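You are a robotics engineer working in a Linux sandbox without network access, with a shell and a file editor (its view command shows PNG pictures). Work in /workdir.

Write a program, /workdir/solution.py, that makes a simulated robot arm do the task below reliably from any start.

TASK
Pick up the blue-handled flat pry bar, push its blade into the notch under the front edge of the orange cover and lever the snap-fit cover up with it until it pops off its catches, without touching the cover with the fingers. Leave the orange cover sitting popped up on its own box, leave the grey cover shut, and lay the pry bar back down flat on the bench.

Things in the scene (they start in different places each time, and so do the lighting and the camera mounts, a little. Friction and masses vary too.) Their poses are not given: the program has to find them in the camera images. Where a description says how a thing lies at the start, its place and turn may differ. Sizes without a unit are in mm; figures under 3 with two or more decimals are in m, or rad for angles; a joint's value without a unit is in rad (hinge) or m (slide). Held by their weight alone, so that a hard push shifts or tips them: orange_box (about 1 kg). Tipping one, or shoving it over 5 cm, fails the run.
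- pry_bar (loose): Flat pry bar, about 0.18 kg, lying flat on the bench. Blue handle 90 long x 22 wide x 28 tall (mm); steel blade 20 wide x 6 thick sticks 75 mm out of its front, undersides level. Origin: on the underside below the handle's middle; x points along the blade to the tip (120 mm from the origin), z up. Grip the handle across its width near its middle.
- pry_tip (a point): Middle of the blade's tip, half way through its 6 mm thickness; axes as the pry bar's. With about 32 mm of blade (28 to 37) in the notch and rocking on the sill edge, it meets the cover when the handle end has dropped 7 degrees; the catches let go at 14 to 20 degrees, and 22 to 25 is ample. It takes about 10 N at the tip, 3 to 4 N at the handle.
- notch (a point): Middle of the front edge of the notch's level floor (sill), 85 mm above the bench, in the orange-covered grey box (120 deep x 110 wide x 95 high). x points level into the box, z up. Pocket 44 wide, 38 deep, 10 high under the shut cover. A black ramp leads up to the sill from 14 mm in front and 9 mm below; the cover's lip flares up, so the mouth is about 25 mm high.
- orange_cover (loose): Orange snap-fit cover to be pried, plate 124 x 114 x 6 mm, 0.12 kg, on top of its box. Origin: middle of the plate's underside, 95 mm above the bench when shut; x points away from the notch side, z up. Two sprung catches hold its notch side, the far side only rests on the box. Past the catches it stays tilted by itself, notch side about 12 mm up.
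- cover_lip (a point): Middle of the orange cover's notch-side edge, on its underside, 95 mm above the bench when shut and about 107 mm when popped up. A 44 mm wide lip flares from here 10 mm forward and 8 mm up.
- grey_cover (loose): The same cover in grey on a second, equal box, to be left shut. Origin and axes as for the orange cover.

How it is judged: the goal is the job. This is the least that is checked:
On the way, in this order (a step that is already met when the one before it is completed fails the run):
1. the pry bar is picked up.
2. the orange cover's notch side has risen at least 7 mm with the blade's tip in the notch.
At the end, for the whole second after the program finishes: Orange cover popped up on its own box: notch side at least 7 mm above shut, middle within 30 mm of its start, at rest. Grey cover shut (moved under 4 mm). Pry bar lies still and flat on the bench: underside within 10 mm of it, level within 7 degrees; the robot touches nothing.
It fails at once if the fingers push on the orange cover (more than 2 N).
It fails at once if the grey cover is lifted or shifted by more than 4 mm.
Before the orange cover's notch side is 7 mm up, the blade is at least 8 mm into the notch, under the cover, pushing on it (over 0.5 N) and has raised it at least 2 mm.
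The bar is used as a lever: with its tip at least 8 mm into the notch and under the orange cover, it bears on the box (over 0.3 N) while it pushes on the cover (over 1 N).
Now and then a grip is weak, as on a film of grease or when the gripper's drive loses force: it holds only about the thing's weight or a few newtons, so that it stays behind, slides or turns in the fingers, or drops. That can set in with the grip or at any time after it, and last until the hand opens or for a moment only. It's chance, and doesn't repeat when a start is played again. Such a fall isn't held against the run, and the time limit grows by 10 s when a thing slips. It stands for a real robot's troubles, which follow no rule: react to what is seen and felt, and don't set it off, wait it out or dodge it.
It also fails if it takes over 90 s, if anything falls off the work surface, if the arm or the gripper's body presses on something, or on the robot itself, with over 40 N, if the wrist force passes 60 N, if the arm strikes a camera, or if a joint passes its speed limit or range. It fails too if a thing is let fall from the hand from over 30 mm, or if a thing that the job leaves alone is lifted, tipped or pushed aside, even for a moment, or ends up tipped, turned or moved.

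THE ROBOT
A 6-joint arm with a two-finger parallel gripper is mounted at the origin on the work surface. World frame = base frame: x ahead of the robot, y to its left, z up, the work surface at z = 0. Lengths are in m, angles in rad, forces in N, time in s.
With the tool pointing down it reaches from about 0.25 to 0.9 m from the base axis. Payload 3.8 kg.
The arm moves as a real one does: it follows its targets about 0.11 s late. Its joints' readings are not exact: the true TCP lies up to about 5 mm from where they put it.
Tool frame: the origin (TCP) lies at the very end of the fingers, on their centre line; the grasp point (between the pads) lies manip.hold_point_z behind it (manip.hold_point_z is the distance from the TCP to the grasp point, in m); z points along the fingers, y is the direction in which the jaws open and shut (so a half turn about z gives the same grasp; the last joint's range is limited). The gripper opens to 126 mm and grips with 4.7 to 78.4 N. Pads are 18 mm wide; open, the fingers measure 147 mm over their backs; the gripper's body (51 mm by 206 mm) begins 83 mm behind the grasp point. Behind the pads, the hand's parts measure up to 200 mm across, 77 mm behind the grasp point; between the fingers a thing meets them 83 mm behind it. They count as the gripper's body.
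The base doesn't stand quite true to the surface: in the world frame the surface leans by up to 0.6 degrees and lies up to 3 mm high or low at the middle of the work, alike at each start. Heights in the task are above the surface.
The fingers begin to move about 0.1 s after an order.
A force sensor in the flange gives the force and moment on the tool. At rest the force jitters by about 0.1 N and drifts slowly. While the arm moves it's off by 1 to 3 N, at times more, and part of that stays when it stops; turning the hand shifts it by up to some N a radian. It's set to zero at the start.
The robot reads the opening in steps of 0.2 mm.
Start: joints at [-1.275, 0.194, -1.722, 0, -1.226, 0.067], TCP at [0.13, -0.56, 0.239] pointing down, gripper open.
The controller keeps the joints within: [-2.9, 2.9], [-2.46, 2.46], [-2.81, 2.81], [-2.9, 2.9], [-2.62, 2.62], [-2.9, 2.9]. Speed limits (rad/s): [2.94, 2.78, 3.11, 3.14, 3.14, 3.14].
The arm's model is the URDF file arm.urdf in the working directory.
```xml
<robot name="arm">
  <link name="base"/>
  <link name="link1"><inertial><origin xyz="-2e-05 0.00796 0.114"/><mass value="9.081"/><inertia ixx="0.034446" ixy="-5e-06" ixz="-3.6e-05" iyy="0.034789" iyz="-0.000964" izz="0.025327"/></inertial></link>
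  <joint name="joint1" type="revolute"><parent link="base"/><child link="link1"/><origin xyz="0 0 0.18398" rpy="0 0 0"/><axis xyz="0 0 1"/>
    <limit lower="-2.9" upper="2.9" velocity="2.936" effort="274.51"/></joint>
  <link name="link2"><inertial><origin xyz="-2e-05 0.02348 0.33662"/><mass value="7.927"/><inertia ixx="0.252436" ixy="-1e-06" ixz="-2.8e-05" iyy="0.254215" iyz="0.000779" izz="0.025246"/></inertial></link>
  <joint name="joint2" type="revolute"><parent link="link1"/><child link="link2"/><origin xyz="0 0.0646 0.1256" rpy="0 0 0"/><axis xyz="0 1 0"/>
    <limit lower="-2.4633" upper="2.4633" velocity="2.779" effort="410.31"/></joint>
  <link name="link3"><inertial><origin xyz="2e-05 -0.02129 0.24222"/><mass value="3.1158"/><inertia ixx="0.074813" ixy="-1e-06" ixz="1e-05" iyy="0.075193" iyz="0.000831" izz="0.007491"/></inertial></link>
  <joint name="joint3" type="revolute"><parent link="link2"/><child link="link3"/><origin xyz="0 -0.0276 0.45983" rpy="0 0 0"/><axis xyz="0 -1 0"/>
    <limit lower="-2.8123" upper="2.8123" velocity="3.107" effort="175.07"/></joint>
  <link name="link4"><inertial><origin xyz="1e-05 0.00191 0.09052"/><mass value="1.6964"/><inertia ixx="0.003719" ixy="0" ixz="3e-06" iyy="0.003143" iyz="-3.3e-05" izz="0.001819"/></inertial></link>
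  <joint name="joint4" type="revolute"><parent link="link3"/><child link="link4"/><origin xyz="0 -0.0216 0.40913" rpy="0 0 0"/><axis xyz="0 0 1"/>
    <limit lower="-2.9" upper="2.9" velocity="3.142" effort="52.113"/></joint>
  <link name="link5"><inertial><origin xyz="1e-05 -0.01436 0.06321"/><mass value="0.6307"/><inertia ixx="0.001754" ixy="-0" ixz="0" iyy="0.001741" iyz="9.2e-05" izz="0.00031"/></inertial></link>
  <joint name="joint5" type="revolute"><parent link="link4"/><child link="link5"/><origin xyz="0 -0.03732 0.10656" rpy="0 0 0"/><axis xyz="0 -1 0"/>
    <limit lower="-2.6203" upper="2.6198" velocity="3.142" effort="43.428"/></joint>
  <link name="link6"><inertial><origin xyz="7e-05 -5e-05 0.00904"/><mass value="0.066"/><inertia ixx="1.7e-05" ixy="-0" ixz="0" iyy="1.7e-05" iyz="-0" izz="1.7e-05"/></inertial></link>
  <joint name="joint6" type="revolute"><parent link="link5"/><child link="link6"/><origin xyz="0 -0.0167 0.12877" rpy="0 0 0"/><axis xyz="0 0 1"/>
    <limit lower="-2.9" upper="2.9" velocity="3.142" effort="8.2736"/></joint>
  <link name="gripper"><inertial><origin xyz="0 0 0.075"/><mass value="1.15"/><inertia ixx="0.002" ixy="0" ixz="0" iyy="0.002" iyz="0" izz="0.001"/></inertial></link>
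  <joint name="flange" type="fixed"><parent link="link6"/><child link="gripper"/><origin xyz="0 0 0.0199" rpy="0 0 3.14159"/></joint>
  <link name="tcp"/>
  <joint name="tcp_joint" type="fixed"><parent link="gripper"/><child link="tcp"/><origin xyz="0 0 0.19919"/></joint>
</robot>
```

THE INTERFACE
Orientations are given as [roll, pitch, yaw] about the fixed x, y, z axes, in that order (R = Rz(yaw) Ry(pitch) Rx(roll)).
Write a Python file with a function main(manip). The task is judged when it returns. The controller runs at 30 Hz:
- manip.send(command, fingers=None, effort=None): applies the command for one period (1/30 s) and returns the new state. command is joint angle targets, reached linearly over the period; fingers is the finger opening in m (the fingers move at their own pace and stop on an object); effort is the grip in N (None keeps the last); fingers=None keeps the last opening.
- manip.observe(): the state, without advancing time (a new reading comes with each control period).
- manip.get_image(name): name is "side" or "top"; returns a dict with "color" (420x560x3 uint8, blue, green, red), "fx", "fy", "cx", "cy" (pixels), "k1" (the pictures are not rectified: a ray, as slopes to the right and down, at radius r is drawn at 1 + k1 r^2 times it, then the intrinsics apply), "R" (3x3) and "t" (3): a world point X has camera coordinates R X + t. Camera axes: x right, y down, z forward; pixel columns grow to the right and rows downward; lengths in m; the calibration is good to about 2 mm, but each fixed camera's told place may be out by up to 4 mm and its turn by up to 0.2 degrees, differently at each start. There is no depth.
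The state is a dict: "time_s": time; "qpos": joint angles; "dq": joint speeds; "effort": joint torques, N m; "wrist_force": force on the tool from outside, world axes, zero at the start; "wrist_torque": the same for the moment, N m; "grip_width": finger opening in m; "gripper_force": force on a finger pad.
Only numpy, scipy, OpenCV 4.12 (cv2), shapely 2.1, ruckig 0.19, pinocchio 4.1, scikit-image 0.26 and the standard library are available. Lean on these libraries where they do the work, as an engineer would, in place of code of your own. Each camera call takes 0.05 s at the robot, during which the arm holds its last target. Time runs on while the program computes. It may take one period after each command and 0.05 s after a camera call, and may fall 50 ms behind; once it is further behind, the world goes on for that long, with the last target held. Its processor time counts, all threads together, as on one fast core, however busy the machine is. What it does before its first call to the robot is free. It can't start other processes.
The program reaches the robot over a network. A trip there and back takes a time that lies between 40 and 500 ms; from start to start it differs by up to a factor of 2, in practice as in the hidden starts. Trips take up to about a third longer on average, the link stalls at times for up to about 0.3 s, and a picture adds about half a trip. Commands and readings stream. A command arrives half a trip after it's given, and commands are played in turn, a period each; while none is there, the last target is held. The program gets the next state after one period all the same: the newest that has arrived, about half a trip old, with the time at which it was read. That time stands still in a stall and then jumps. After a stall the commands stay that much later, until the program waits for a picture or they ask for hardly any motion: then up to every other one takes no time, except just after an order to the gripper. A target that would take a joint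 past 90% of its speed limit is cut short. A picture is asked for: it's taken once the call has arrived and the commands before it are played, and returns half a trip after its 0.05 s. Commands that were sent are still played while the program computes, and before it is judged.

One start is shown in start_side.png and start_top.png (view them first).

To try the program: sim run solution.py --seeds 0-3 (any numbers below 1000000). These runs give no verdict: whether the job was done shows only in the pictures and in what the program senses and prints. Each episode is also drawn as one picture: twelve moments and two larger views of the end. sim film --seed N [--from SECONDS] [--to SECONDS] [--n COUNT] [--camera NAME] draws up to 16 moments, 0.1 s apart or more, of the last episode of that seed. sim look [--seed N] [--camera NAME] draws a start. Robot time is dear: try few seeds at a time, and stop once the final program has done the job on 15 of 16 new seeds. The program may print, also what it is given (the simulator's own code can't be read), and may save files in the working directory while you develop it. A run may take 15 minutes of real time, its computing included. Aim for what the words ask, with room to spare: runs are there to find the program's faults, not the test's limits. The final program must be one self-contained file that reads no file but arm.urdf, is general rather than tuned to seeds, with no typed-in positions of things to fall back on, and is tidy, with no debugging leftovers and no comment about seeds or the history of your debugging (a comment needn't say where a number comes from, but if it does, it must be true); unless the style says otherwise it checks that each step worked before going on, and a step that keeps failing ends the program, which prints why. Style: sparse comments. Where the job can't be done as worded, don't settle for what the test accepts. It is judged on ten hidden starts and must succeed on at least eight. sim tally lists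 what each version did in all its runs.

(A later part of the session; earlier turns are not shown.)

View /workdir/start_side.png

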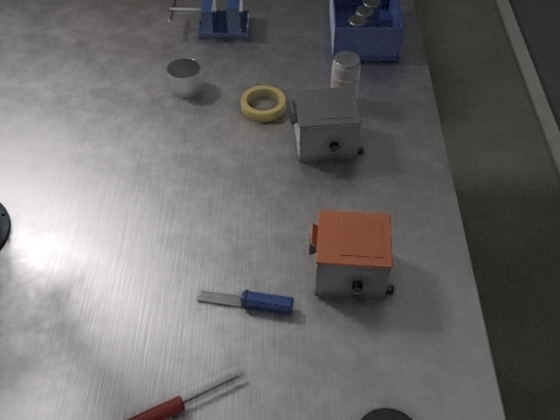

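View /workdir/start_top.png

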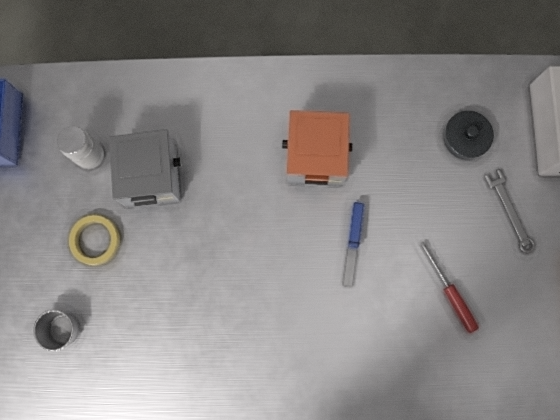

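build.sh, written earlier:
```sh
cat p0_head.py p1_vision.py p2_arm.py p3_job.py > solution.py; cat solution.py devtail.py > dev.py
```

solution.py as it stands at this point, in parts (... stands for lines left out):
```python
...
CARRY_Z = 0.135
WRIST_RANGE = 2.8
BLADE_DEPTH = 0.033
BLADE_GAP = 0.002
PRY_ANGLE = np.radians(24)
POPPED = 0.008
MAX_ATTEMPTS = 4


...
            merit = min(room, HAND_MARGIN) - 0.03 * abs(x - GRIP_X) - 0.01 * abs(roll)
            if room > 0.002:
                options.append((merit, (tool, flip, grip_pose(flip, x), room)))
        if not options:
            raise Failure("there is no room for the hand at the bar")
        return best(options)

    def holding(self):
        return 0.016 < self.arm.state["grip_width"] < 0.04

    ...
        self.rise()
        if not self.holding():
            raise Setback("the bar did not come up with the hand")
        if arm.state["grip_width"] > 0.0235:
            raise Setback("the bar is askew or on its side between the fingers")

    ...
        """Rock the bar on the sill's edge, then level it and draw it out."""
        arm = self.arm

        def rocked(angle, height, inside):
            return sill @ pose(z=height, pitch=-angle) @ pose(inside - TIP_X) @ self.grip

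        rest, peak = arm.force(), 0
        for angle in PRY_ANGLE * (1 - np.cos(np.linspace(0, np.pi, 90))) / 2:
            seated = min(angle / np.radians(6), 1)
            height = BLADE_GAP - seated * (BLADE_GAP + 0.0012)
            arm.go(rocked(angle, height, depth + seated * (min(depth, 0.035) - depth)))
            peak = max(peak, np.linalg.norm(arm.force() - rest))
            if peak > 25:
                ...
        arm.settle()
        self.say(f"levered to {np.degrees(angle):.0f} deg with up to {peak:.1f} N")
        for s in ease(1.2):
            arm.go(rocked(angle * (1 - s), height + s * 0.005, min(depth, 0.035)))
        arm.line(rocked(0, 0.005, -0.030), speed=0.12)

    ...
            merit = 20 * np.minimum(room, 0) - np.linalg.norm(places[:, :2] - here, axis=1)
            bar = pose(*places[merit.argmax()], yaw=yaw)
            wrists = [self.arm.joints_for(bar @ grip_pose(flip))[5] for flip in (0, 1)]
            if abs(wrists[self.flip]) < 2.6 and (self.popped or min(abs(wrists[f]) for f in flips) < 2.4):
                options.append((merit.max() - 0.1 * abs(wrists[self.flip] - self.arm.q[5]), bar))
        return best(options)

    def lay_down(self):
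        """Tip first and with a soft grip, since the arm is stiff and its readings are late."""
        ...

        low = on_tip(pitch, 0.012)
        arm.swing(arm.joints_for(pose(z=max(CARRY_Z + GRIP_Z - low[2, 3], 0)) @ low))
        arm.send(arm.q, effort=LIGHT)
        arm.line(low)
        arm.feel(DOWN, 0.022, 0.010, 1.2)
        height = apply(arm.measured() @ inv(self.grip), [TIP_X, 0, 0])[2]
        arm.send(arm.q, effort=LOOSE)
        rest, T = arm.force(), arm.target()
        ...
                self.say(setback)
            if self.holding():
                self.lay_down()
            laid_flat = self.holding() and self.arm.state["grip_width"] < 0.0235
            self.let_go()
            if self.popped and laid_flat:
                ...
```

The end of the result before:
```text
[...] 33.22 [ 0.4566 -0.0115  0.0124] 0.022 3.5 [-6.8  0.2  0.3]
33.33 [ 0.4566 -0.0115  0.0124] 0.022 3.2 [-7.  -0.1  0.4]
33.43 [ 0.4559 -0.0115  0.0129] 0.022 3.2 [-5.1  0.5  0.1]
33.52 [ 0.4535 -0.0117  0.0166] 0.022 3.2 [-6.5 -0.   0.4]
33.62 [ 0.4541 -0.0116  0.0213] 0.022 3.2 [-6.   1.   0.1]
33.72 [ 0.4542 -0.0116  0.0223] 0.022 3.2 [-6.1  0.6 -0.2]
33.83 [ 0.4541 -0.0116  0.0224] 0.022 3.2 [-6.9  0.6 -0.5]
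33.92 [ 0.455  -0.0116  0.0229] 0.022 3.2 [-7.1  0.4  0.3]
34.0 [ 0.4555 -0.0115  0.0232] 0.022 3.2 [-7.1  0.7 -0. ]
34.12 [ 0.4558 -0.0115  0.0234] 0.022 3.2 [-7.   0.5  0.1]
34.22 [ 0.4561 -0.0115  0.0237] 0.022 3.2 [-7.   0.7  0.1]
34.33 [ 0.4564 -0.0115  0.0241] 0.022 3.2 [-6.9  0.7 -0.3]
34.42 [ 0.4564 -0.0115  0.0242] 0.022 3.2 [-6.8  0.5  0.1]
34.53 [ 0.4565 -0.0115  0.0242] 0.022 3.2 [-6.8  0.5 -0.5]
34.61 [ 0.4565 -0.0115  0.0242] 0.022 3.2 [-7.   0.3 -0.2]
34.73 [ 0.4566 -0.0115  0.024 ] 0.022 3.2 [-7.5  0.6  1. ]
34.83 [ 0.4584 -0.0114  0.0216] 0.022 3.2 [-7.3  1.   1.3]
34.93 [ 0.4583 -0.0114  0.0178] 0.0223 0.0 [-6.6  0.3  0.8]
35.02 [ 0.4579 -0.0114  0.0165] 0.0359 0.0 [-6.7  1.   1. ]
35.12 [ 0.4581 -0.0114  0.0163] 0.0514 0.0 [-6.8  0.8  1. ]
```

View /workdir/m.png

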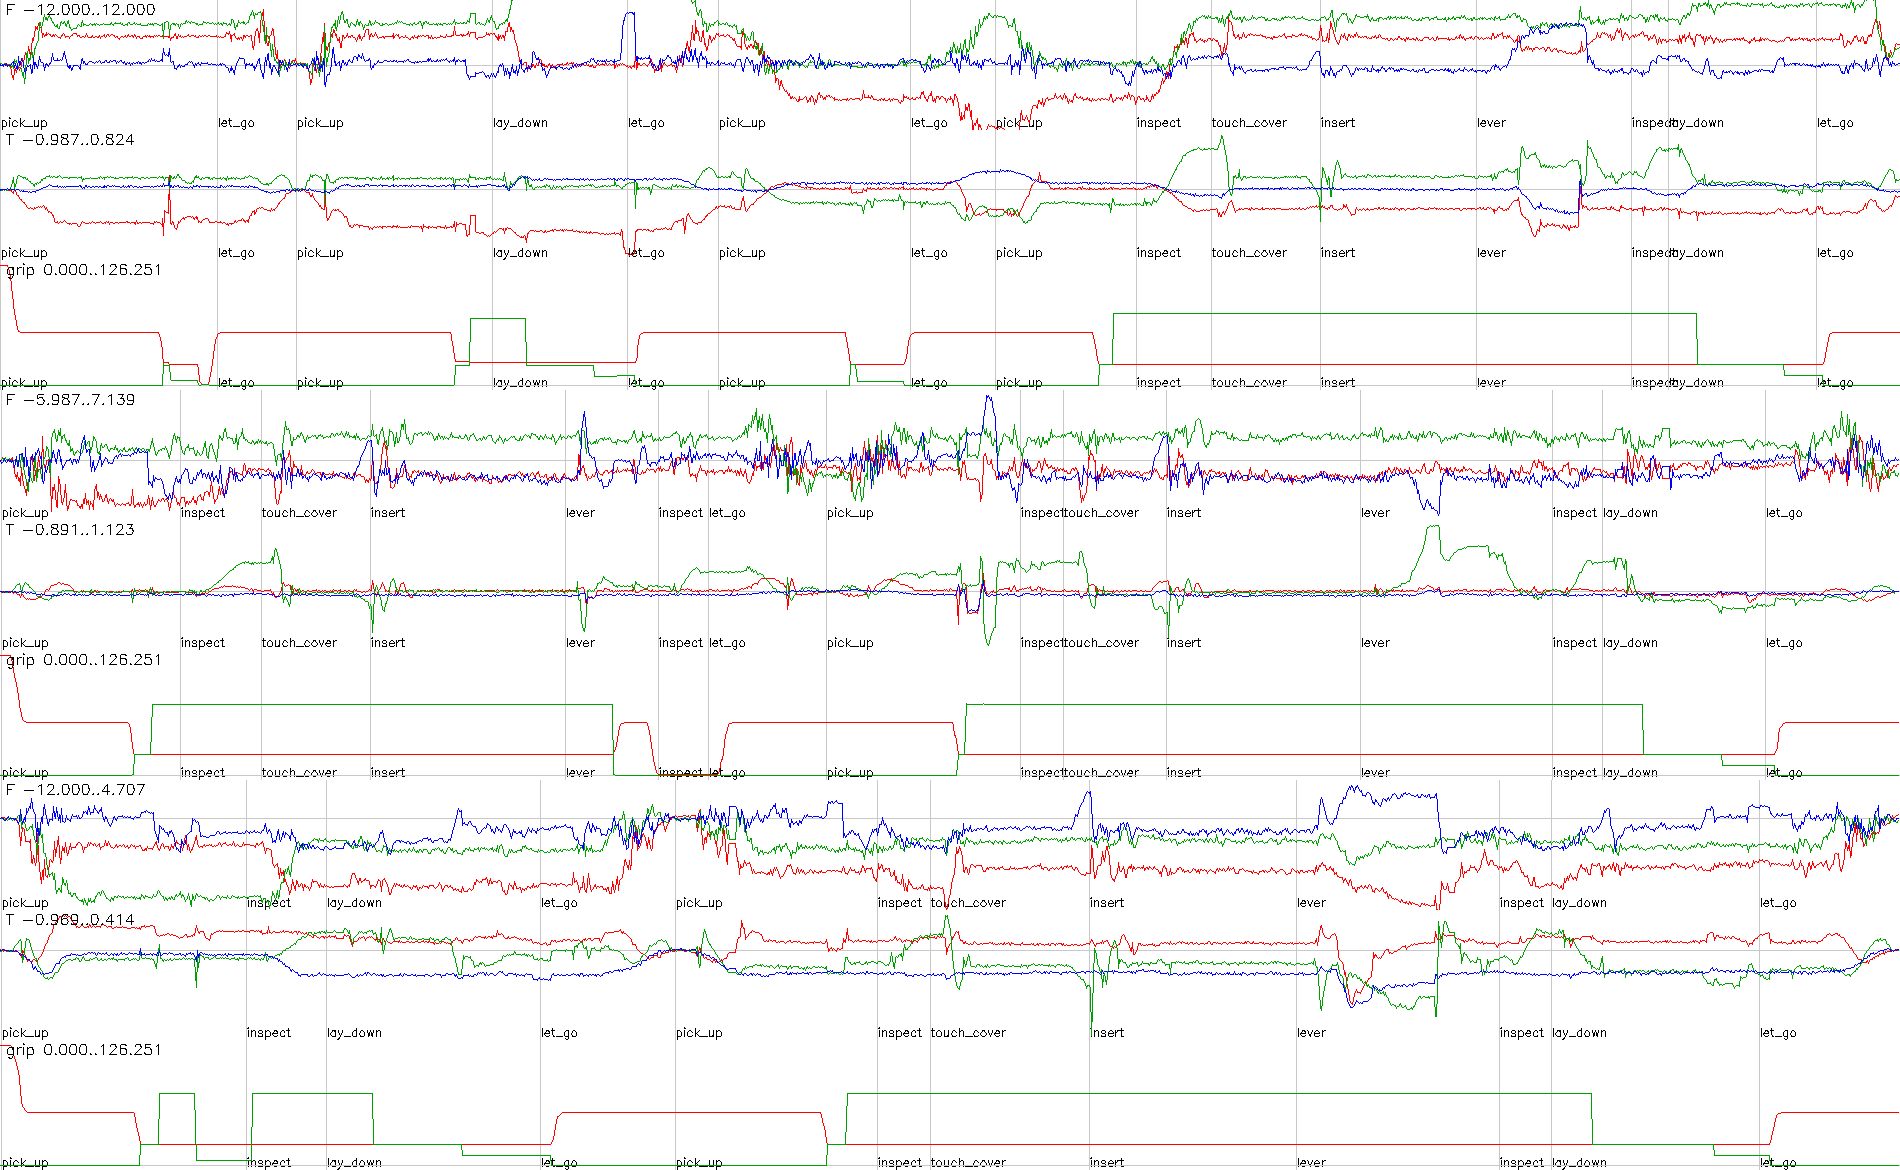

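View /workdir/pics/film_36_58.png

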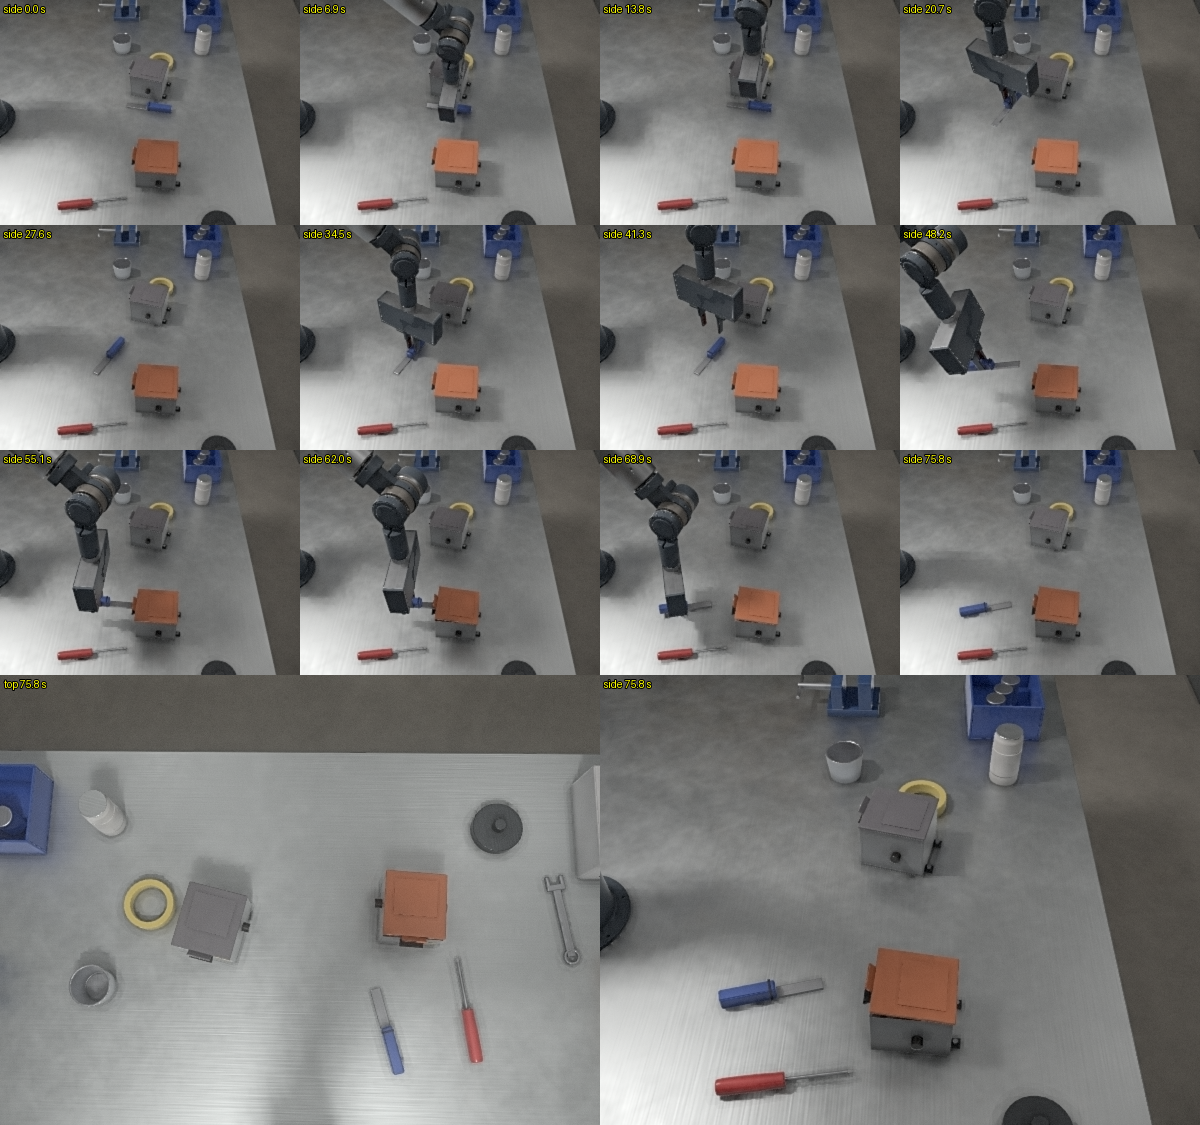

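```bash
cd /workdir; python3 - <<'E'
s=open('p3_job.py').read()
s=s.replace('''        arm.send(arm.q, effort=LIGHT)
        arm.line(low)
''','''        arm.line(low)
        arm.send(arm.q, effort=LIGHT)
''').replace("BLADE_GAP + 0.0012","BLADE_GAP + SILL_PRESS").replace('["grip_width"] > 0.0235','["grip_width"] > 0.0228').replace('["grip_width"] < 0.0235','["grip_width"] < 0.026')
s=s.replace('''            if abs(wrists[self.flip]) < 2.6 and (self.popped or min(abs(wrists[f]) for f in flips) < 2.4):
''','''            regrips = any(abs(wrists[flip]) < WRIST_RANGE - 0.4 for flip in flips)
            if abs(wrists[self.flip]) < WRIST_RANGE - 0.2 and (self.popped or regrips):
''').replace('''        return best(options)

    def lay_down''','''        if not options:
            raise Failure("there is no place to lay the bar")
        return best(options)

    def lay_down''')
s=s.replace('''        rest, peak = arm.force(), 0
''','''        rest, peak, inside = arm.force(), 0, min(depth, 0.035)
''').replace("(min(depth, 0.035) - depth)","(inside - depth)").replace("height + s * 0.005, min(depth, 0.035))","height + s * 0.006, inside)").replace("def rocked(angle, height, inside):","def rocked(angle, height, reach):").replace("pose(inside - TIP_X)","pose(reach - TIP_X)")
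open('p3_job.py','w').write(s)
s=open('p0_head.py').read().replace("MAX_ATTEMPTS = 4","MAX_ATTEMPTS = 5").replace("BLADE_GAP = 0.002\n","BLADE_GAP = 0.002\nSILL_PRESS = 0.0017\n");open('p0_head.py','w').write(s)
E
sh build.sh; cat p0_head.py p2_arm.py p3_job.py; awk 'length>120' solution.py
```

```bash
cd /workdir; cat p1_vision.py
```

```text
"""Pry the orange snap-fit cover up with the pry bar, then lay the bar back on the bench."""
import itertools
from collections import deque

import cv2
import numpy as np
import pinocchio as pin
from numpy.linalg import inv
from scipy.ndimage import distance_transform_edt, map_coordinates
from scipy.optimize import least_squares

cv2.setNumThreads(1)

# Blocks are [lowest corner, highest corner] in their thing's own frame.
HANDLE = np.array([[-0.045, -0.011, 0], [0.045, 0.011, 0.028]])
BLADE = np.array([[0.045, -0.010, 0], [0.120, 0.010, 0.006]])
PLATE = np.array([[-0.062, -0.057, 0], [0.062, 0.057, 0.006]])
BOX_PARTS = np.array([[[-0.063, -0.058, -0.095], [0.063, 0.058, 0.008]],     # box and cover
                      [[-0.075, -0.023, -0.020], [-0.060, 0.023, 0.012]],    # ramp and lip
                      [[-0.004, -0.072, -0.072], [0.024, 0.072, -0.042]],    # side knobs
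                      [[0.060, -0.048, -0.095], [0.078, 0.048, -0.042]]])    # rear knobs
TIP_X = 0.120
COVER_Z = 0.095
COVER_TOP = 0.101
SILL_Z = 0.085
POCKET_DEPTH = 0.038

DT = 1 / 30
GRIP_X, GRIP_Z = 0.008, 0.012
HAND_MARGIN = 0.014
OPENING = 0.055
FIRM, LIGHT, LOOSE = 75, 22, 10
CARRY_Z = 0.135
WRIST_RANGE = 2.8
BLADE_DEPTH = 0.033
BLADE_GAP = 0.002
SILL_PRESS = 0.0017
PRY_ANGLE = np.radians(24)
POPPED = 0.008
MAX_ATTEMPTS = 5


class Failure(Exception):
    """The job cannot go on."""


class Setback(Exception):
    """A step did not work and can be tried again."""


def pose(x=0.0, y=0.0, z=0.0, roll=0.0, pitch=0.0, yaw=0.0):
    T = np.eye(4)
    T[:3, :3] = pin.rpy.rpyToMatrix(float(roll), float(pitch), float(yaw))
    T[:3, 3] = x, y, z
    return T


def apply(T, points):
    return np.asarray(points) @ T[:3, :3].T + T[:3, 3]


def heading(T):
    return np.arctan2(T[1, 0], T[0, 0])


def wrap(angle):
    return (angle + np.pi) % (2 * np.pi) - np.pi


def best(options):
    """Of (merit, thing) pairs, the thing with the highest merit."""
    return max(options, key=lambda option: option[0])[1]


def lattice(block, counts):
    return np.array(list(itertools.product(*(np.linspace(a, b, n) for a, b, n in zip(*block, counts)))))


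def corners(block):
    return lattice(block, (2, 2, 2))


def block_distance(points, block):
    return np.linalg.norm(points - np.clip(points, *block), axis=-1)


def hand_blocks(opening):
    """Body, finger carriages and fingers in the tool frame."""
    gap = opening / 2
    return np.array([[[-0.026, -0.103, -0.180], [0.026, 0.103, -0.094]],
                     [[-0.020, -gap - 0.037, -0.094], [0.020, gap + 0.037, -0.088]],
                     [[-0.014, -gap - 0.022, -0.088], [0.014, -gap, -0.040]],
                     [[-0.014, gap, -0.088], [0.014, gap + 0.022, -0.040]],
                     [[-0.010, -gap - 0.011, -0.040], [0.010, -gap, 0]],
                     [[-0.010, gap, -0.040], [0.010, gap + 0.011, 0]]])


# ---------------------------------------------------------------- arm

def blend(A, B, share):
    """The pose a share of the straight way from A to B."""
    T = np.eye(4)
    T[:3, :3] = A[:3, :3] @ pin.exp3(share * pin.log3(A[:3, :3].T @ B[:3, :3]))
    T[:3, 3] = A[:3, 3] + share * (B[:3, 3] - A[:3, 3])
    return T


def ease(seconds):
    t = np.linspace(0, 1, max(int(np.ceil(seconds / DT)), 2) + 1)[1:]
    return t ** 3 * (10 - 15 * t + 6 * t * t)


class Arm:
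    def __init__(self, manip):
        self.manip = manip
        self.model = pin.buildModelFromUrdf("arm.urdf")
        self.data = self.model.createData()
        self.tcp = self.model.getFrameId("tcp")
        self.state = manip.observe()
        self.q = np.array(self.state["qpos"])
        self.history = deque([self.state] * 5, maxlen=5)

    def fk(self, q):
        pin.framesForwardKinematics(self.model, self.data, np.asarray(q))
        return self.data.oMf[self.tcp].homogeneous.copy()

    def ik(self, T, q):
        q = np.array(q)
        for _ in range(60):
            now = self.fk(q)
            error = np.r_[T[:3, 3] - now[:3, 3], pin.log3(T[:3, :3] @ now[:3, :3].T)]
            if np.abs(error).max() < 1e-6:
                return q
            J = pin.computeFrameJacobian(self.model, self.data, q, self.tcp, pin.LOCAL_WORLD_ALIGNED)
            step = np.linalg.solve(J.T @ J + 1e-6 * np.eye(6), J.T @ error)
            q += step / max(1, np.abs(step).max() / 0.4)
        raise Failure("a pose is out of reach")

    def joints_for(self, T):
        """Elbow-up joints for a pose, the last joint wrapped to a half turn either way."""
        bearing = np.arctan2(T[1, 3], T[0, 3])
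        q = self.ik(T, [bearing, 0.1, -1.9, 0, -1.15, wrap(bearing - heading(T))])
        q[5] = wrap(q[5])
        return q

    def target(self):
        return self.fk(self.q)

    def measured(self):
        return self.fk(self.state["qpos"])

    def force(self, count=3):
        return np.mean([s["wrist_force"] for s in list(self.history)[-count:]], axis=0)

    def send(self, q, **grip):
        if np.any(np.abs(q) > self.model.upperPositionLimit - 0.02):
            raise Failure("a move would take a joint out of its range")
        self.q = q
        self.state = self.manip.send(q, **grip)
        self.history.append(self.state)

    def go(self, T):
        self.send(self.ik(T, self.q))

    def wait_for(self, done, seconds):
        for _ in range(round(seconds / DT)):
            if done():
                return True
            self.send(self.q)
        return False

    def settle(self):
        """Wait until the delayed readings show the arm at rest near its target."""
        def at_rest():
            old, new = self.history[-5], self.state
            return (new["time_s"] > self.history[-2]["time_s"] and np.abs(new["qpos"] - self.q).max() < 0.008
                    and np.abs(new["qpos"] - old["qpos"]).max() < 0.0015)

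        for _ in range(6):
            self.send(self.q)
        self.wait_for(at_rest, 1.3)

    def line(self, T, speed=0.3, turn=1.2):
        start = self.target()
        length = np.linalg.norm(T[:3, 3] - start[:3, 3])
        angle = np.linalg.norm(pin.log3(start[:3, :3].T @ T[:3, :3]))
        for s in ease(max(1.9 * length / speed, 1.9 * angle / turn, 2.4 * np.sqrt(length / 1.5), 0.3)):
            self.go(blend(start, T, s))

    def swing(self, q):
        start = self.q
        turns = np.abs(q - start) / [1.5, 1.2, 1.2, 2.0, 2.0, 2.3]
        for s in ease(max(1.9 * turns.max(), 0.9)):
            self.send(start + s * (q - start))

    def feel(self, way, length, speed, limit):
        """Creep along way until a force opposes it. Returns the tool's pose and that force, or None."""
        self.settle()
        rest, T = self.force(5), self.target()
        count = int(np.ceil(length / speed / DT))
        for i in range(count + 12):
            if i < count:
                T[:3, 3] += way * length / count
            self.go(T)
            against = (rest - self.force()) @ way
            if against > limit:
                return self.fk(self.history[-2]["qpos"]), against
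        return None


# ---------------------------------------------------------------- job

DOWN = np.array([0.0, 0.0, -1.0])


def grip_pose(flip, x=GRIP_X, z=GRIP_Z):
    """The tool in the bar's frame."""
    return pose(x, 0, z, roll=np.pi, yaw=flip * np.pi)


class Job:
    def __init__(self, manip):
        self.manip = manip
        self.arm = Arm(manip)
        self.home = self.arm.q
        self.grip = self.flip = None
        self.popped = False
        self.survey()

    def say(self, text):
        print(f"{self.arm.state['time_s']:5.1f} s  {text}")

    def survey(self):
        shots = [self.manip.get_image(name) for name in ("top", "side")]
        top, side = (View(shot) for shot in shots)
        from_top = find_orange_cover(top)
        from_side, (support,) = fit_cover([side], from_top)
        # Shift both cameras to agree on the cover; what is seen near it is then true relative to it.
        gap = np.r_[(from_side - from_top)[:2], 0] * (support > 40)
        self.shifts = [gap * 0.45, -gap * 0.55]
        views = [View(shot, shift) for shot, shift in zip(shots, self.shifts)]
        self.cover = np.r_[fit_cover(views, from_top + self.shifts[0])[0], 0]
        self.grey = find_grey_cover(views, self.cover)
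        self.bar = find_bar(views)
        if self.bar is None:
            raise Failure("the pry bar is not to be seen")
        self.room = room_on_bench(views[0], self.bar, self.covers())

    def covers(self):
        return cover_pose(self.cover), cover_pose(self.grey)

    def notch(self):
        return pose(*self.cover[:2], SILL_Z, yaw=self.cover[2]) @ pose(-0.060)

    def look(self):
        self.arm.settle()
        return [View(self.manip.get_image(name), shift) for name, shift in zip(("top", "side"), self.shifts)]

    def see_cover(self, views, blocks=()):
        cover, support = fit_cover(views, self.cover, blocks)
        cover, support = fit_cover(views, cover, blocks)
        if support.min() < 25:
            raise Failure("the orange cover is no longer to be seen on its box")
        self.cover = cover
        self.popped = cover[3] > POPPED

    def showing_pose(self):
        """In front of the notch, tilted back so that the hand hides the bar from neither camera."""
        return self.notch() @ pose(-0.155, 0, CARRY_Z - SILL_Z, pitch=np.radians(-18))

    def wrist_allows(self, bar, grip):
        return abs(self.arm.joints_for(bar @ grip)[5]) < WRIST_RANGE

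    def can_pry_with(self, flip):
        level = self.notch() @ pose(BLADE_DEPTH - TIP_X)
        poses = self.showing_pose(), level, level @ pose(-0.07), level @ pose(pitch=-PRY_ANGLE)
        wrists = np.array([self.arm.joints_for(bar @ grip_pose(flip))[5] for bar in poses])
        return np.abs(wrists).max() < WRIST_RANGE and np.ptp(wrists) < np.pi

    def plan_grasp(self):
        """The plainest grasp that keeps the hand clear of both boxes: tool pose, flip, grip, clearance."""
        flips = [flip for flip in (0, 1) if self.wrist_allows(self.bar, grip_pose(flip))]
        flip = max(flips, key=self.can_pry_with)
        hand = np.vstack([lattice(block, (3, 21, 2)) for block in hand_blocks(OPENING)])
        options = []
        for x, roll in itertools.product((GRIP_X, -0.008, 0.018), np.radians(np.arange(-20, 21, 4))):
            tool = self.bar @ pose(z=GRIP_Z + abs(np.sin(roll)) * OPENING / 3, roll=roll) @ grip_pose(flip, x, 0)
            room = min(block_distance(apply(inv(cover) @ tool, hand), part).min()
                       for cover in self.covers() for part in BOX_PARTS)
            merit = min(room, HAND_MARGIN) - 0.03 * abs(x - GRIP_X) - 0.01 * abs(roll)
            if room > 0.002:
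                options.append((merit, (tool, flip, grip_pose(flip, x), room)))
        if not options:
            raise Failure("there is no room for the hand at the bar")
        return best(options)

    def holding(self):
        return 0.016 < self.arm.state["grip_width"] < 0.04

    def holding_firmly(self):
        return self.holding() and self.arm.state["gripper_force"] > 0.6 * FIRM

    def open_hand(self):
        arm = self.arm
        arm.send(arm.q, fingers=OPENING)
        if not arm.wait_for(lambda: arm.state["grip_width"] > OPENING - 0.006, 2):
            raise Failure("the hand does not open")

    def pick_up(self):
        arm = self.arm
        tool, self.flip, self.grip, room = self.plan_grasp()
        arm.send(arm.q, fingers=OPENING)
        arm.swing(arm.joints_for(pose(z=CARRY_Z + GRIP_Z - tool[2, 3]) @ tool))
        if room > 2 * HAND_MARGIN:
            arm.line(tool, speed=0.22)
            arm.settle()
        else:
            arm.line(pose(z=0.009) @ tool, speed=0.22)
            if arm.feel(DOWN, 0.009, 0.005, 3):
                arm.line(pose(z=0.005) @ arm.measured())
        arm.send(arm.q, fingers=0, effort=LIGHT)
        arm.wait_for(lambda: self.holding() and arm.state["gripper_force"] > 3, 1.5)
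        # A light grip lets the bar square itself in the fingers as it leaves the bench.
        start, in_notch = arm.target(), self.bar[2, 3] > 0.03
        if not in_notch:
            arm.line(pose(z=0.012) @ start, speed=0.12)
        arm.send(arm.q, effort=FIRM)
        if not arm.wait_for(self.holding_firmly, 1):
            if self.holding():
                arm.line(pose(z=0.003) @ start, speed=0.05)
            self.open_hand()
            raise Setback("the fingers have no firm hold of the bar")
        if in_notch:
            arm.line(pose(*-0.06 * self.bar[:3, 0]) @ start, speed=0.12)
        self.rise()
        if not self.holding():
            raise Setback("the bar did not come up with the hand")
        if arm.state["grip_width"] > 0.0228:
            raise Setback("the bar is askew or on its side between the fingers")

    def rise(self):
        tool = self.arm.target()
        if tool[2, 3] < CARRY_Z:
            self.arm.line(pose(z=CARRY_Z + GRIP_Z - tool[2, 3]) @ tool)

    def inspect(self):
        """See how the bar sits in the hand and how the cover stands. Returns the bar's slip."""
        arm = self.arm
        plain = grip_pose(self.flip)
        arm.swing(arm.joints_for(self.showing_pose() @ plain))
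        views = self.look()
        tool = arm.measured()
        blocks = [(tool, block) for block in hand_blocks(0.022)]
        self.see_cover(views, blocks)
        slip = find_held_bar(views, tool @ inv(plain), blocks) if self.holding() else None
        if slip is None:
            raise Setback("the bar is not seen in the hand")
        self.grip = inv(slipped(slip)) @ plain
        self.say(f"bar in hand off by {np.round(slip[:3] * 1000, 1)} mm, {np.degrees(slip[3]):.1f} deg; "
                 f"cover {self.cover[3] * 1000:.1f} mm up")
        return slip

    def touch_cover(self):
        """Feel the cover's top beside its lip with the blade. Returns the notch with its true height."""
        arm, notch = self.arm, self.notch()
        top = COVER_TOP - SILL_Z + (self.cover[3] if self.cover[3] > 0.003 else 0)
        spot = notch @ pose(0.012 - TIP_X, 0.040, top, pitch=0.02)
        arm.line(pose(z=0.026) @ spot @ self.grip)
        arm.line(pose(z=0.012) @ spot @ self.grip, speed=0.06)
        touch = arm.feel(DOWN, 0.018, 0.005, 1.0)
        arm.line(pose(z=0.026) @ spot @ self.grip)
        if touch is None:
            arm.line(pose(z=0.026) @ spot @ pose(-0.045) @ self.grip)
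            raise Setback("the blade did not feel the cover")
        tool, force = touch
        # The bar gives about 3 N per mm at its tip.
        tip = apply(tool @ inv(self.grip), [TIP_X, 0, 0])[2] + force / 3000
        self.say(f"cover felt {(tip - SILL_Z - top) * 1000:.1f} mm from where it was seen")
        return pose(z=tip - SILL_Z - top) @ notch

    def insert(self, notch):
        """Push the blade into the notch. Returns the sill's pose and the blade's depth."""
        arm, run_up = self.arm, 0.032
        start = notch @ pose(-run_up - TIP_X, 0, BLADE_GAP)
        arm.line(start @ pose(-0.008, 0.030, 0.032) @ self.grip)
        arm.line(start @ self.grip, speed=0.15)
        if not self.holding_firmly():
            raise Setback("the grip has gone weak")
        touch = arm.feel(notch[:3, 0], run_up + BLADE_DEPTH, 0.017, 1.6)
        if touch is None:
            return notch, BLADE_DEPTH
        felt, reached = (apply(inv(notch) @ tool @ inv(self.grip), [TIP_X, 0, 0])[0]
                         for tool in (touch[0], arm.target()))
        self.say(f"blade met resistance {felt * 1000:.0f} mm in")
        if felt < 0.027:
            arm.line(start @ self.grip, speed=0.12)
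            raise Setback("the blade did not go into the notch")
        return notch @ pose(reached - POCKET_DEPTH), POCKET_DEPTH

    def lever(self, sill, depth):
        """Rock the bar on the sill's edge, then level it and draw it out."""
        arm = self.arm

        def rocked(angle, height, reach):
            return sill @ pose(z=height, pitch=-angle) @ pose(reach - TIP_X) @ self.grip

        rest, peak, inside = arm.force(), 0, min(depth, 0.035)
        for angle in PRY_ANGLE * (1 - np.cos(np.linspace(0, np.pi, 90))) / 2:
            seated = min(angle / np.radians(6), 1)
            height = BLADE_GAP - seated * (BLADE_GAP + SILL_PRESS)
            arm.go(rocked(angle, height, depth + seated * (inside - depth)))
            peak = max(peak, np.linalg.norm(arm.force() - rest))
            if peak > 25:
                break
        arm.settle()
        self.say(f"levered to {np.degrees(angle):.0f} deg with up to {peak:.1f} N")
        for s in ease(1.2):
            arm.go(rocked(angle * (1 - s), height + s * 0.006, inside))
        arm.line(rocked(0, 0.005, -0.030), speed=0.12)

    def choose_spot(self):
        """A free place for the bar, near the hand, from which it could be taken up again to pry."""
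        here = self.arm.target()[:2, 3]
        places = plan_grid(0, 0.02, (0.34, 0.62), (-0.3, 0.3)).reshape(-1, 3)
        flips = [flip for flip in (0, 1) if self.can_pry_with(flip)]
        options = []
        for yaw in np.radians(np.arange(-180, 180, 15)):
            way = np.array([np.cos(yaw), np.sin(yaw), 0])
            room = np.minimum(self.room(places) - 0.13, self.room(places + TIP_X * way) - 0.06)
            merit = 20 * np.minimum(room, 0) - np.linalg.norm(places[:, :2] - here, axis=1)
            bar = pose(*places[merit.argmax()], yaw=yaw)
            wrists = [self.arm.joints_for(bar @ grip_pose(flip))[5] for flip in (0, 1)]
            regrips = any(abs(wrists[flip]) < WRIST_RANGE - 0.4 for flip in flips)
            if abs(wrists[self.flip]) < WRIST_RANGE - 0.2 and (self.popped or regrips):
                options.append((merit.max() - 0.1 * abs(wrists[self.flip] - self.arm.q[5]), bar))
        if not options:
            raise Failure("there is no place to lay the bar")
        return best(options)

    def lay_down(self):
        """Tip first and with a soft grip, since the arm is stiff and its readings are late."""
        arm, spot = self.arm, self.choose_spot()
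        droop = np.arctan2(self.grip[0, 2], -self.grip[2, 2])
        pitch = max(np.radians(5), droop - np.radians(15))

        def on_tip(angle, height):
            return spot @ pose(TIP_X, 0, height, pitch=angle) @ pose(-TIP_X) @ self.grip

        low = on_tip(pitch, 0.012)
        arm.swing(arm.joints_for(pose(z=max(CARRY_Z + GRIP_Z - low[2, 3], 0)) @ low))
        arm.line(low)
        arm.send(arm.q, effort=LIGHT)
        arm.feel(DOWN, 0.022, 0.010, 1.2)
        height = apply(arm.measured() @ inv(self.grip), [TIP_X, 0, 0])[2]
        arm.send(arm.q, effort=LOOSE)
        rest, T = arm.force(), arm.target()
        for s in ease(1.0 + 1.5 * pitch):
            place = on_tip(pitch + s * (0.03 - pitch), height)[:3, 3]
            T[:3, 3] = *place[:2], min(max(place[2], height + 0.006), T[2, 3])
            arm.go(T)
            if arm.force()[2] - rest[2] > 6:
                break
        arm.settle()

    def let_go(self):
        """Open the hand, take it out of the cameras' way and find the bar again."""
        arm, lost = self.arm, not self.holding()
        self.open_hand()
        self.rise()
        arm.swing(np.r_[self.home[:5], arm.q[5]])
        views = self.look()
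        self.see_cover(views)
        self.bar = find_bar_in_notch(views, self.notch()) if lost else None
        if self.bar is None:
            self.bar = find_bar(views)
        if self.bar is None:
            raise Failure("the pry bar is not to be seen lying on the bench")

    def attempt(self):
        self.pick_up()
        if not self.can_pry_with(self.flip):
            raise Setback("the wrist cannot turn the bar to the notch from this grip")
        slip = self.inspect()
        if self.popped:
            return
        if abs(slip[3]) > np.radians(8) or np.abs(slip[:3]).max() > 0.022 or not self.holding_firmly():
            raise Setback("the bar is slipping in the hand")
        try:
            self.lever(*self.insert(self.touch_cover()))
        except Setback as setback:
            self.say(setback)
        self.inspect()
        if not self.popped:
            raise Setback("the cover has not popped up")

    def run(self):
        for _ in range(MAX_ATTEMPTS):
            try:
                self.attempt()
            except Setback as setback:
                self.say(setback)
            if self.holding():
                self.lay_down()
            laid_flat = self.holding() and self.arm.state["grip_width"] < 0.026
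            self.let_go()
            if self.popped and laid_flat:
                self.say(f"done: cover {self.cover[3] * 1000:.1f} mm up, bar laid on the bench")
                return
        raise Failure(f"the job is not done after {MAX_ATTEMPTS} attempts")


def main(manip):
    try:
        Job(manip).run()
    except Failure as failure:
        print("Stopped:", failure)
```

```text

# ---------------------------------------------------------------- vision

class View:
    """One picture with its calibration and its colour maps."""

    def __init__(self, shot, shift=np.zeros(3)):
        self.R = np.asarray(shot["R"])
        self.eye = -self.R.T @ np.asarray(shot["t"]) + shift
        self.focal = np.array([shot["fx"], shot["fy"]])
        self.centre = np.array([shot["cx"], shot["cy"]])
        self.k1 = shot["k1"]
        image = shot["color"].astype(np.float32)
        tint = np.median(image[::6, ::6].reshape(-1, 3), axis=0)
        b, g, r = cv2.split(cv2.GaussianBlur(image * (tint.mean() / tint), (0, 0), 0.6))
        grey = (b + g + r) / 3
        self.light = np.log(grey + 10)
        self.blue, self.orange = (b - (r + g) / 2) * 150 / (grey + 50), r - b
        self.is_blue = (self.blue > 24) & (b > g)
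        self.is_orange = (self.orange > 0.25 * grey + 4) & (g - b > 0.1 * (r - b)) & (g - b < 0.6 * (r - b))

    def project(self, points):
        p = (points - self.eye) @ self.R.T
        ray = p[..., :2] / p[..., 2:]
        return ray * (1 + self.k1 * (ray ** 2).sum(-1, keepdims=True)) * self.focal + self.centre

    def rays(self, pixels):
        drawn = ray = (pixels - self.centre) / self.focal
        for _ in range(6):
            ray = drawn / (1 + self.k1 * (ray ** 2).sum(-1, keepdims=True))
        return np.concatenate([ray, np.ones_like(ray[..., :1])], -1) @ self.R

    def on_plane(self, pixels, z):
        rays = self.rays(pixels)
        return self.eye + rays * (z - self.eye[2]) / rays[..., 2:]

    def sample(self, layer, points):
        return read(layer, self.project(points))

    def hidden(self, points, blocks):
        """Which points lie behind any of the (pose, block) pairs."""
        out = np.zeros(points.shape[:-1], bool)
        for T, block in blocks:
            back = inv(T)
            start = apply(back, points)
            way = apply(back, self.eye) - start + 1e-12
            a, b = (block[0] - start) / way, (block[1] - start) / way
            out |= np.maximum(np.minimum(a, b).max(-1), 0) < np.maximum(a, b).min(-1)
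        return out


def read(layer, pixels):
    return map_coordinates(layer, [pixels[..., 1], pixels[..., 0]], np.float32, order=1, mode="nearest")


def blobs(view, mask, z):
    """The outlines of a mask's patches, laid on the plane at height z."""
    found, _ = cv2.findContours(mask.astype(np.uint8), cv2.RETR_EXTERNAL, cv2.CHAIN_APPROX_NONE)
    return [view.on_plane(c[:, 0].astype(float), z)[:, :2].astype(np.float32) for c in found if len(c) > 30]


def outline(view, T, block, spacing=0.004):
    """Points of the block (own frame) along its silhouette, with outward normals in the picture."""
    own = corners(block)
    pixels = view.project(apply(T, own))
    ring = cv2.convexHull(pixels.astype(np.float32), returnPoints=False)[:, 0]
    points, normals = [], []
    for i, j in zip(ring, np.roll(ring, -1)):
        count = max(int(np.linalg.norm(own[j] - own[i]) / spacing), 2)
        share = (np.arange(1, count) / count)[:, None]
        along = pixels[j] - pixels[i]
        normal = np.array([along[1], -along[0]]) / (np.linalg.norm(along) + 1e-9)
        points.append(own[i] + share * (own[j] - own[i]))
        normals.append(np.tile(normal * np.sign(normal @ (pixels[i] - pixels.mean(0))), (count - 1, 1)))
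    return np.vstack(points), np.vstack(normals)


def colour_edges(view, colour, pixels, normals, steps):
    """Where the colour ends along each normal, and whether it does."""
    profile = read(getattr(view, colour), pixels[:, None] + steps[:, None] * normals[:, None])
    inside, outside = profile[:, :4].max(1), profile[:, -1]
    return -np.diff(profile), (inside > 12) & (inside - outside > 10) & (outside > -20)


def steel_edges(view, pixels, normals, steps):
    """Steel is lighter or darker than the bench, so either slope counts."""
    slope = np.diff(read(view.light, pixels[:, None] + steps[:, None] * normals[:, None]))
    alike = (normals @ normals.T > 0.999) & (np.linalg.norm(pixels[:, None] - pixels, axis=-1) < 5)
    slope = np.abs(alike @ slope) / alike.sum(1, keepdims=True)
    return slope, slope.max(1) > 0.012


def fit_outline(views, parts, place, start, slack, blocks=()):
    """Fit place(parameters) so that the parts' silhouettes lie on the pictures' edges.

    A part is (block, colour, which of its points to use). slack is how far each parameter is expected
    to lie from start. Returns the parameters and, per view, how many of the first part's points agree.
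    """
    start = now = np.array(start, float)
    slack = np.array(slack)
    for reach in (6, 3.5, 2.5):
        T, pairs = place(now), []
        steps = np.arange(-reach, reach + 0.1, 0.5)
        middles = (steps[1:] + steps[:-1]) / 2
        for (block, colour, usable), view in itertools.product(parts, views):
            points, normals = outline(view, T, block)
            world = apply(T, points)
            pixels = view.project(world)
            if colour == "steel":
                slope, good = steel_edges(view, pixels, normals, steps)
            else:
                slope, good = colour_edges(view, colour, pixels, normals, steps)
            weight = np.maximum(slope - 0.4 * slope.max(1, keepdims=True), 0) + 1e-9
            edges = pixels + (weight @ middles / weight.sum(1))[:, None] * normals
            good &= usable(points) & ~view.hidden(world, blocks)
            pairs.append((view, points[good], normals[good], edges[good]))

        def misses(p):
            at = place(p)
            gaps = [((v.project(apply(at, x)) - e) * n).sum(1) for v, x, n, e in pairs]
            # Rounded edges and blur shrink a silhouette evenly.
            return [g - np.clip(g.sum() / max(len(g), 1), 0, 1.5) for g in gaps]

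        now = least_squares(lambda p: np.concatenate(misses(p) + [0.5 * (p - start) / slack]), now,
                            loss="soft_l1", f_scale=0.4, x_scale=slack, max_nfev=8).x
    return now, np.array([(np.abs(g) < 1).sum() for g in misses(now)[:len(views)]])


PLATE_PART = (PLATE, "orange", lambda x: (x[:, 0] > -0.061) | (np.abs(x[:, 1]) > 0.034))
HANDLE_PART = (HANDLE, "blue", lambda x: np.ones(len(x), bool))
BLADE_PART = (BLADE, "steel", lambda x: x[:, 0] > 0.052)


def cover_pose(p):
    """From x, y, yaw and the rise of the notch side."""
    rise = p[3] if len(p) > 3 else 0.0
    return pose(p[0], p[1], COVER_Z, yaw=p[2]) @ pose(z=rise / 2, pitch=rise / 0.124)


def fit_cover(views, start, blocks=()):
    slack = [0.02, 0.02, 0.2, 0.02][:len(start)]
    return fit_outline(views, [PLATE_PART], cover_pose, start, slack, blocks)


def find_orange_cover(top):
    mask = cv2.morphologyEx(top.is_orange.astype(np.uint8), cv2.MORPH_OPEN, np.ones((5, 5)))
    guesses = []
    for ring in blobs(top, mask, COVER_TOP):
        centre, size, angle = cv2.minAreaRect(ring)
        if 0.1 < min(size) and max(size) < 0.15:
            guesses += [[*centre, wrap(np.radians(angle) + k * np.pi / 2)] for k in range(4)]
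    lip = np.array([[-0.067, y, 0.007] for y in np.linspace(-0.016, 0.016, 9)])
    fits = [fit_cover([top], guess) for guess in guesses]
    fits = [p for p, support in fits if support[0] > 50]
    if not fits:
        raise Failure("the orange cover is not to be seen")
    return max(fits, key=lambda p: top.sample(top.orange, apply(cover_pose(p), lip)).mean())


def plan_grid(z, cell, x=(0.15, 0.95), y=(-0.5, 0.5)):
    xs, ys = np.meshgrid(np.arange(*x, cell), np.arange(*y, cell), indexing="ij")
    return np.dstack([xs, ys, np.full_like(xs, z)])


def find_grey_cover(views, orange):
    """The plate-sized rectangle of edges at cover height, in both pictures, that is not the orange one."""
    cell = 0.003
    grid = plan_grid(COVER_TOP, cell)
    plans = [cv2.GaussianBlur(v.sample(v.light, grid), (0, 0), 0.7) for v in views]
    free = (np.linalg.norm(grid[..., :2] - orange[:2], axis=-1) > 0.13).astype(np.float32)
    size = free.shape[::-1]
    half_x, half_y = np.round(PLATE[1, :2] / cell).astype(int)
    found = []
    for degrees in range(-45, 45, 3):
        turn = cv2.getRotationMatrix2D((size[0] / 2, size[1] / 2), -degrees, 1)
        score = 0
        for plan in plans:
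            turned = cv2.warpAffine(plan, turn, size, borderMode=cv2.BORDER_REPLICATE)
            for axis, half, window in ((0, half_x, (2 * half_y - 3, 1)), (1, half_y, (1, 2 * half_x - 3))):
                slope = np.clip(cv2.Sobel(turned, cv2.CV_32F, axis, 1 - axis), -0.4, 0.4)
                line = np.sqrt(np.abs(cv2.blur(slope, window)))
                line = cv2.blur(cv2.dilate(line, np.ones((2, 2))), (2, 2), anchor=(0, 0))
                score = score + np.roll(line, half, axis) + np.roll(line, -half, axis)
        _, peak, _, at = cv2.minMaxLoc(score * cv2.warpAffine(free, turn, size))
        column, row = cv2.invertAffineTransform(turn) @ [*at, 1]
        found.append((peak, np.r_[grid[0, 0, :2] + cell * np.array([row, column]), np.radians(degrees)]))
    return best(found)


def blade_evidence(views, T, blocks=()):
    """How well the blade's straight edges show at bar pose T, from 0 to 1 for each view."""
    total, steps = 0.0, np.arange(-1.25, 1.3, 0.5)
    for view in views:
        points, normals = outline(view, T, BLADE, 0.003)
        world = apply(T, points)
        free = points[:, 0] > 0.052
        seen = free & ~view.hidden(world, blocks)
        slope = np.diff(read(view.light, view.project(world)[:, None] + steps[:, None] * normals[:, None]))
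        shown = np.full(len(points), 0.2)
        for normal in np.unique(normals[seen], axis=0):
            edge = seen & (normals == normal).all(1)
            strength = np.abs(np.median(slope[edge], axis=0)).max()
            shown[edge] = strength / (strength + 0.025)
        total += shown[free].mean()
    return total


def find_bar(views):
    """The pose of the bar lying on the bench, or None."""
    def place(p):
        return pose(p[0], p[1], yaw=p[2])

    top, found = views[0], []
    mask = cv2.morphologyEx(top.is_blue.astype(np.uint8), cv2.MORPH_CLOSE, np.ones((3, 3)))
    for ring in blobs(top, mask, 0.018):
        centre, size, angle = cv2.minAreaRect(ring)
        if not (0.06 < max(size) < 0.115 and 0.014 < min(size) < 0.045):
            continue
        yaw = np.radians(angle) + (size[1] > size[0]) * np.pi / 2
        for way in (yaw, yaw + np.pi):
            p, (support,) = fit_outline([top], [HANDLE_PART], place, [*centre, way], [0.02, 0.02, 0.3])
            if support > 20:
                p, _ = fit_outline([top], [HANDLE_PART, BLADE_PART], place, p, [0.002, 0.002, 0.03])
                found.append((blade_evidence(views + [top], place(p)) + support / 50, place(p)))
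    return best(found) if found else None


def find_bar_in_notch(views, notch):
    """The bar's pose if it hangs by its blade from the notch, else None."""
    def place(p):
        return notch @ pose(y=p[1], pitch=-p[3], yaw=p[2]) @ pose(p[0] - TIP_X)

    fits = [fit_outline(views, [HANDLE_PART], place, [depth, 0, 0, 0.004 / depth], [0.01, 0.01, 0.1, 0.1])
            for depth in (0.034, 0.024, 0.016)]
    p, support = max(fits, key=lambda fit: fit[1].sum())
    return place(p) if support.min() > 25 else None


def slipped(p):
    """The bar's shift (x, y, z) and pitch about the grip."""
    return pose(GRIP_X + p[0], p[1], 0.019 + p[2], pitch=p[3]) @ pose(-GRIP_X, 0, -0.019)


def find_held_bar(views, bar, blocks):
    """How the bar has slipped from the pose it should have in the hand, or None if it isn't seen."""
    core = lattice([[-0.04, 0, 0.005], [0.04, 0, 0.023]], (10, 1, 3))
    maps = []
    for view in views:
        body = cv2.convexHull(view.project(apply(blocks[0][0], corners(blocks[0][1]))).astype(np.int32))
        likeness = cv2.fillConvexPoly(np.clip(view.blue / 16 - 1.2, -1, 1), body, 0)
        maps.append(cv2.GaussianBlur(likeness, (0, 0), 1.5))

    def blueness(points):
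        return sum(view.sample(likeness, points).mean(-1) for view, likeness in zip(views, maps))

    def refine(start):
        p, support = fit_outline(views, [HANDLE_PART, BLADE_PART], lambda p: bar @ slipped(p), start,
                                 [0.01, 0.01, 0.01, 0.2], blocks)
        T = bar @ slipped(p)
        return blade_evidence(views, T, blocks) + blueness(apply(T, core)) + support.sum() / 100, p

    def guess(pitch):
        shifts = lattice([[-0.028, -0.008, -0.016], [0.028, 0.008, 0.032]], (15, 5, 13))
        points = apply(bar @ slipped([0, 0, 0, pitch]), core) + (shifts @ bar[:3, :3].T)[:, None]
        return [*shifts[(blueness(points) - 4 * np.linalg.norm(shifts, axis=1)).argmax()], pitch]

    fits = [refine(np.zeros(4))] + [refine(guess(pitch)) for pitch in np.radians(np.arange(-40, 111, 10))]
    merit, p = max(fits, key=lambda fit: fit[0])
    return p if merit > 1.5 else None


def room_on_bench(top, bar, covers):
    """A function that gives each point's distance from the nearest thing other than the bar."""
    cell = 0.003
    grid = plan_grid(0, cell)
    plan = cv2.GaussianBlur(top.sample(top.light, grid), (0, 0), 1.3)
    slope = np.hypot(cv2.Sobel(plan, cv2.CV_32F, 1, 0), cv2.Sobel(plan, cv2.CV_32F, 0, 1))
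    taken = (slope > 0.25) & (block_distance(apply(inv(bar), grid), [HANDLE[0], BLADE[1]]) > 0.04)
    for cover in covers:
        taken |= block_distance(apply(inv(cover), grid), BOX_PARTS[0]) < 0.015
    taken[[0, -1]] = taken[:, [0, -1]] = True
    room = distance_transform_edt(~taken) * cell
    return lambda points: read(room, (points[..., 1::-1] - grid[0, 0, 1::-1]) / cell)
```

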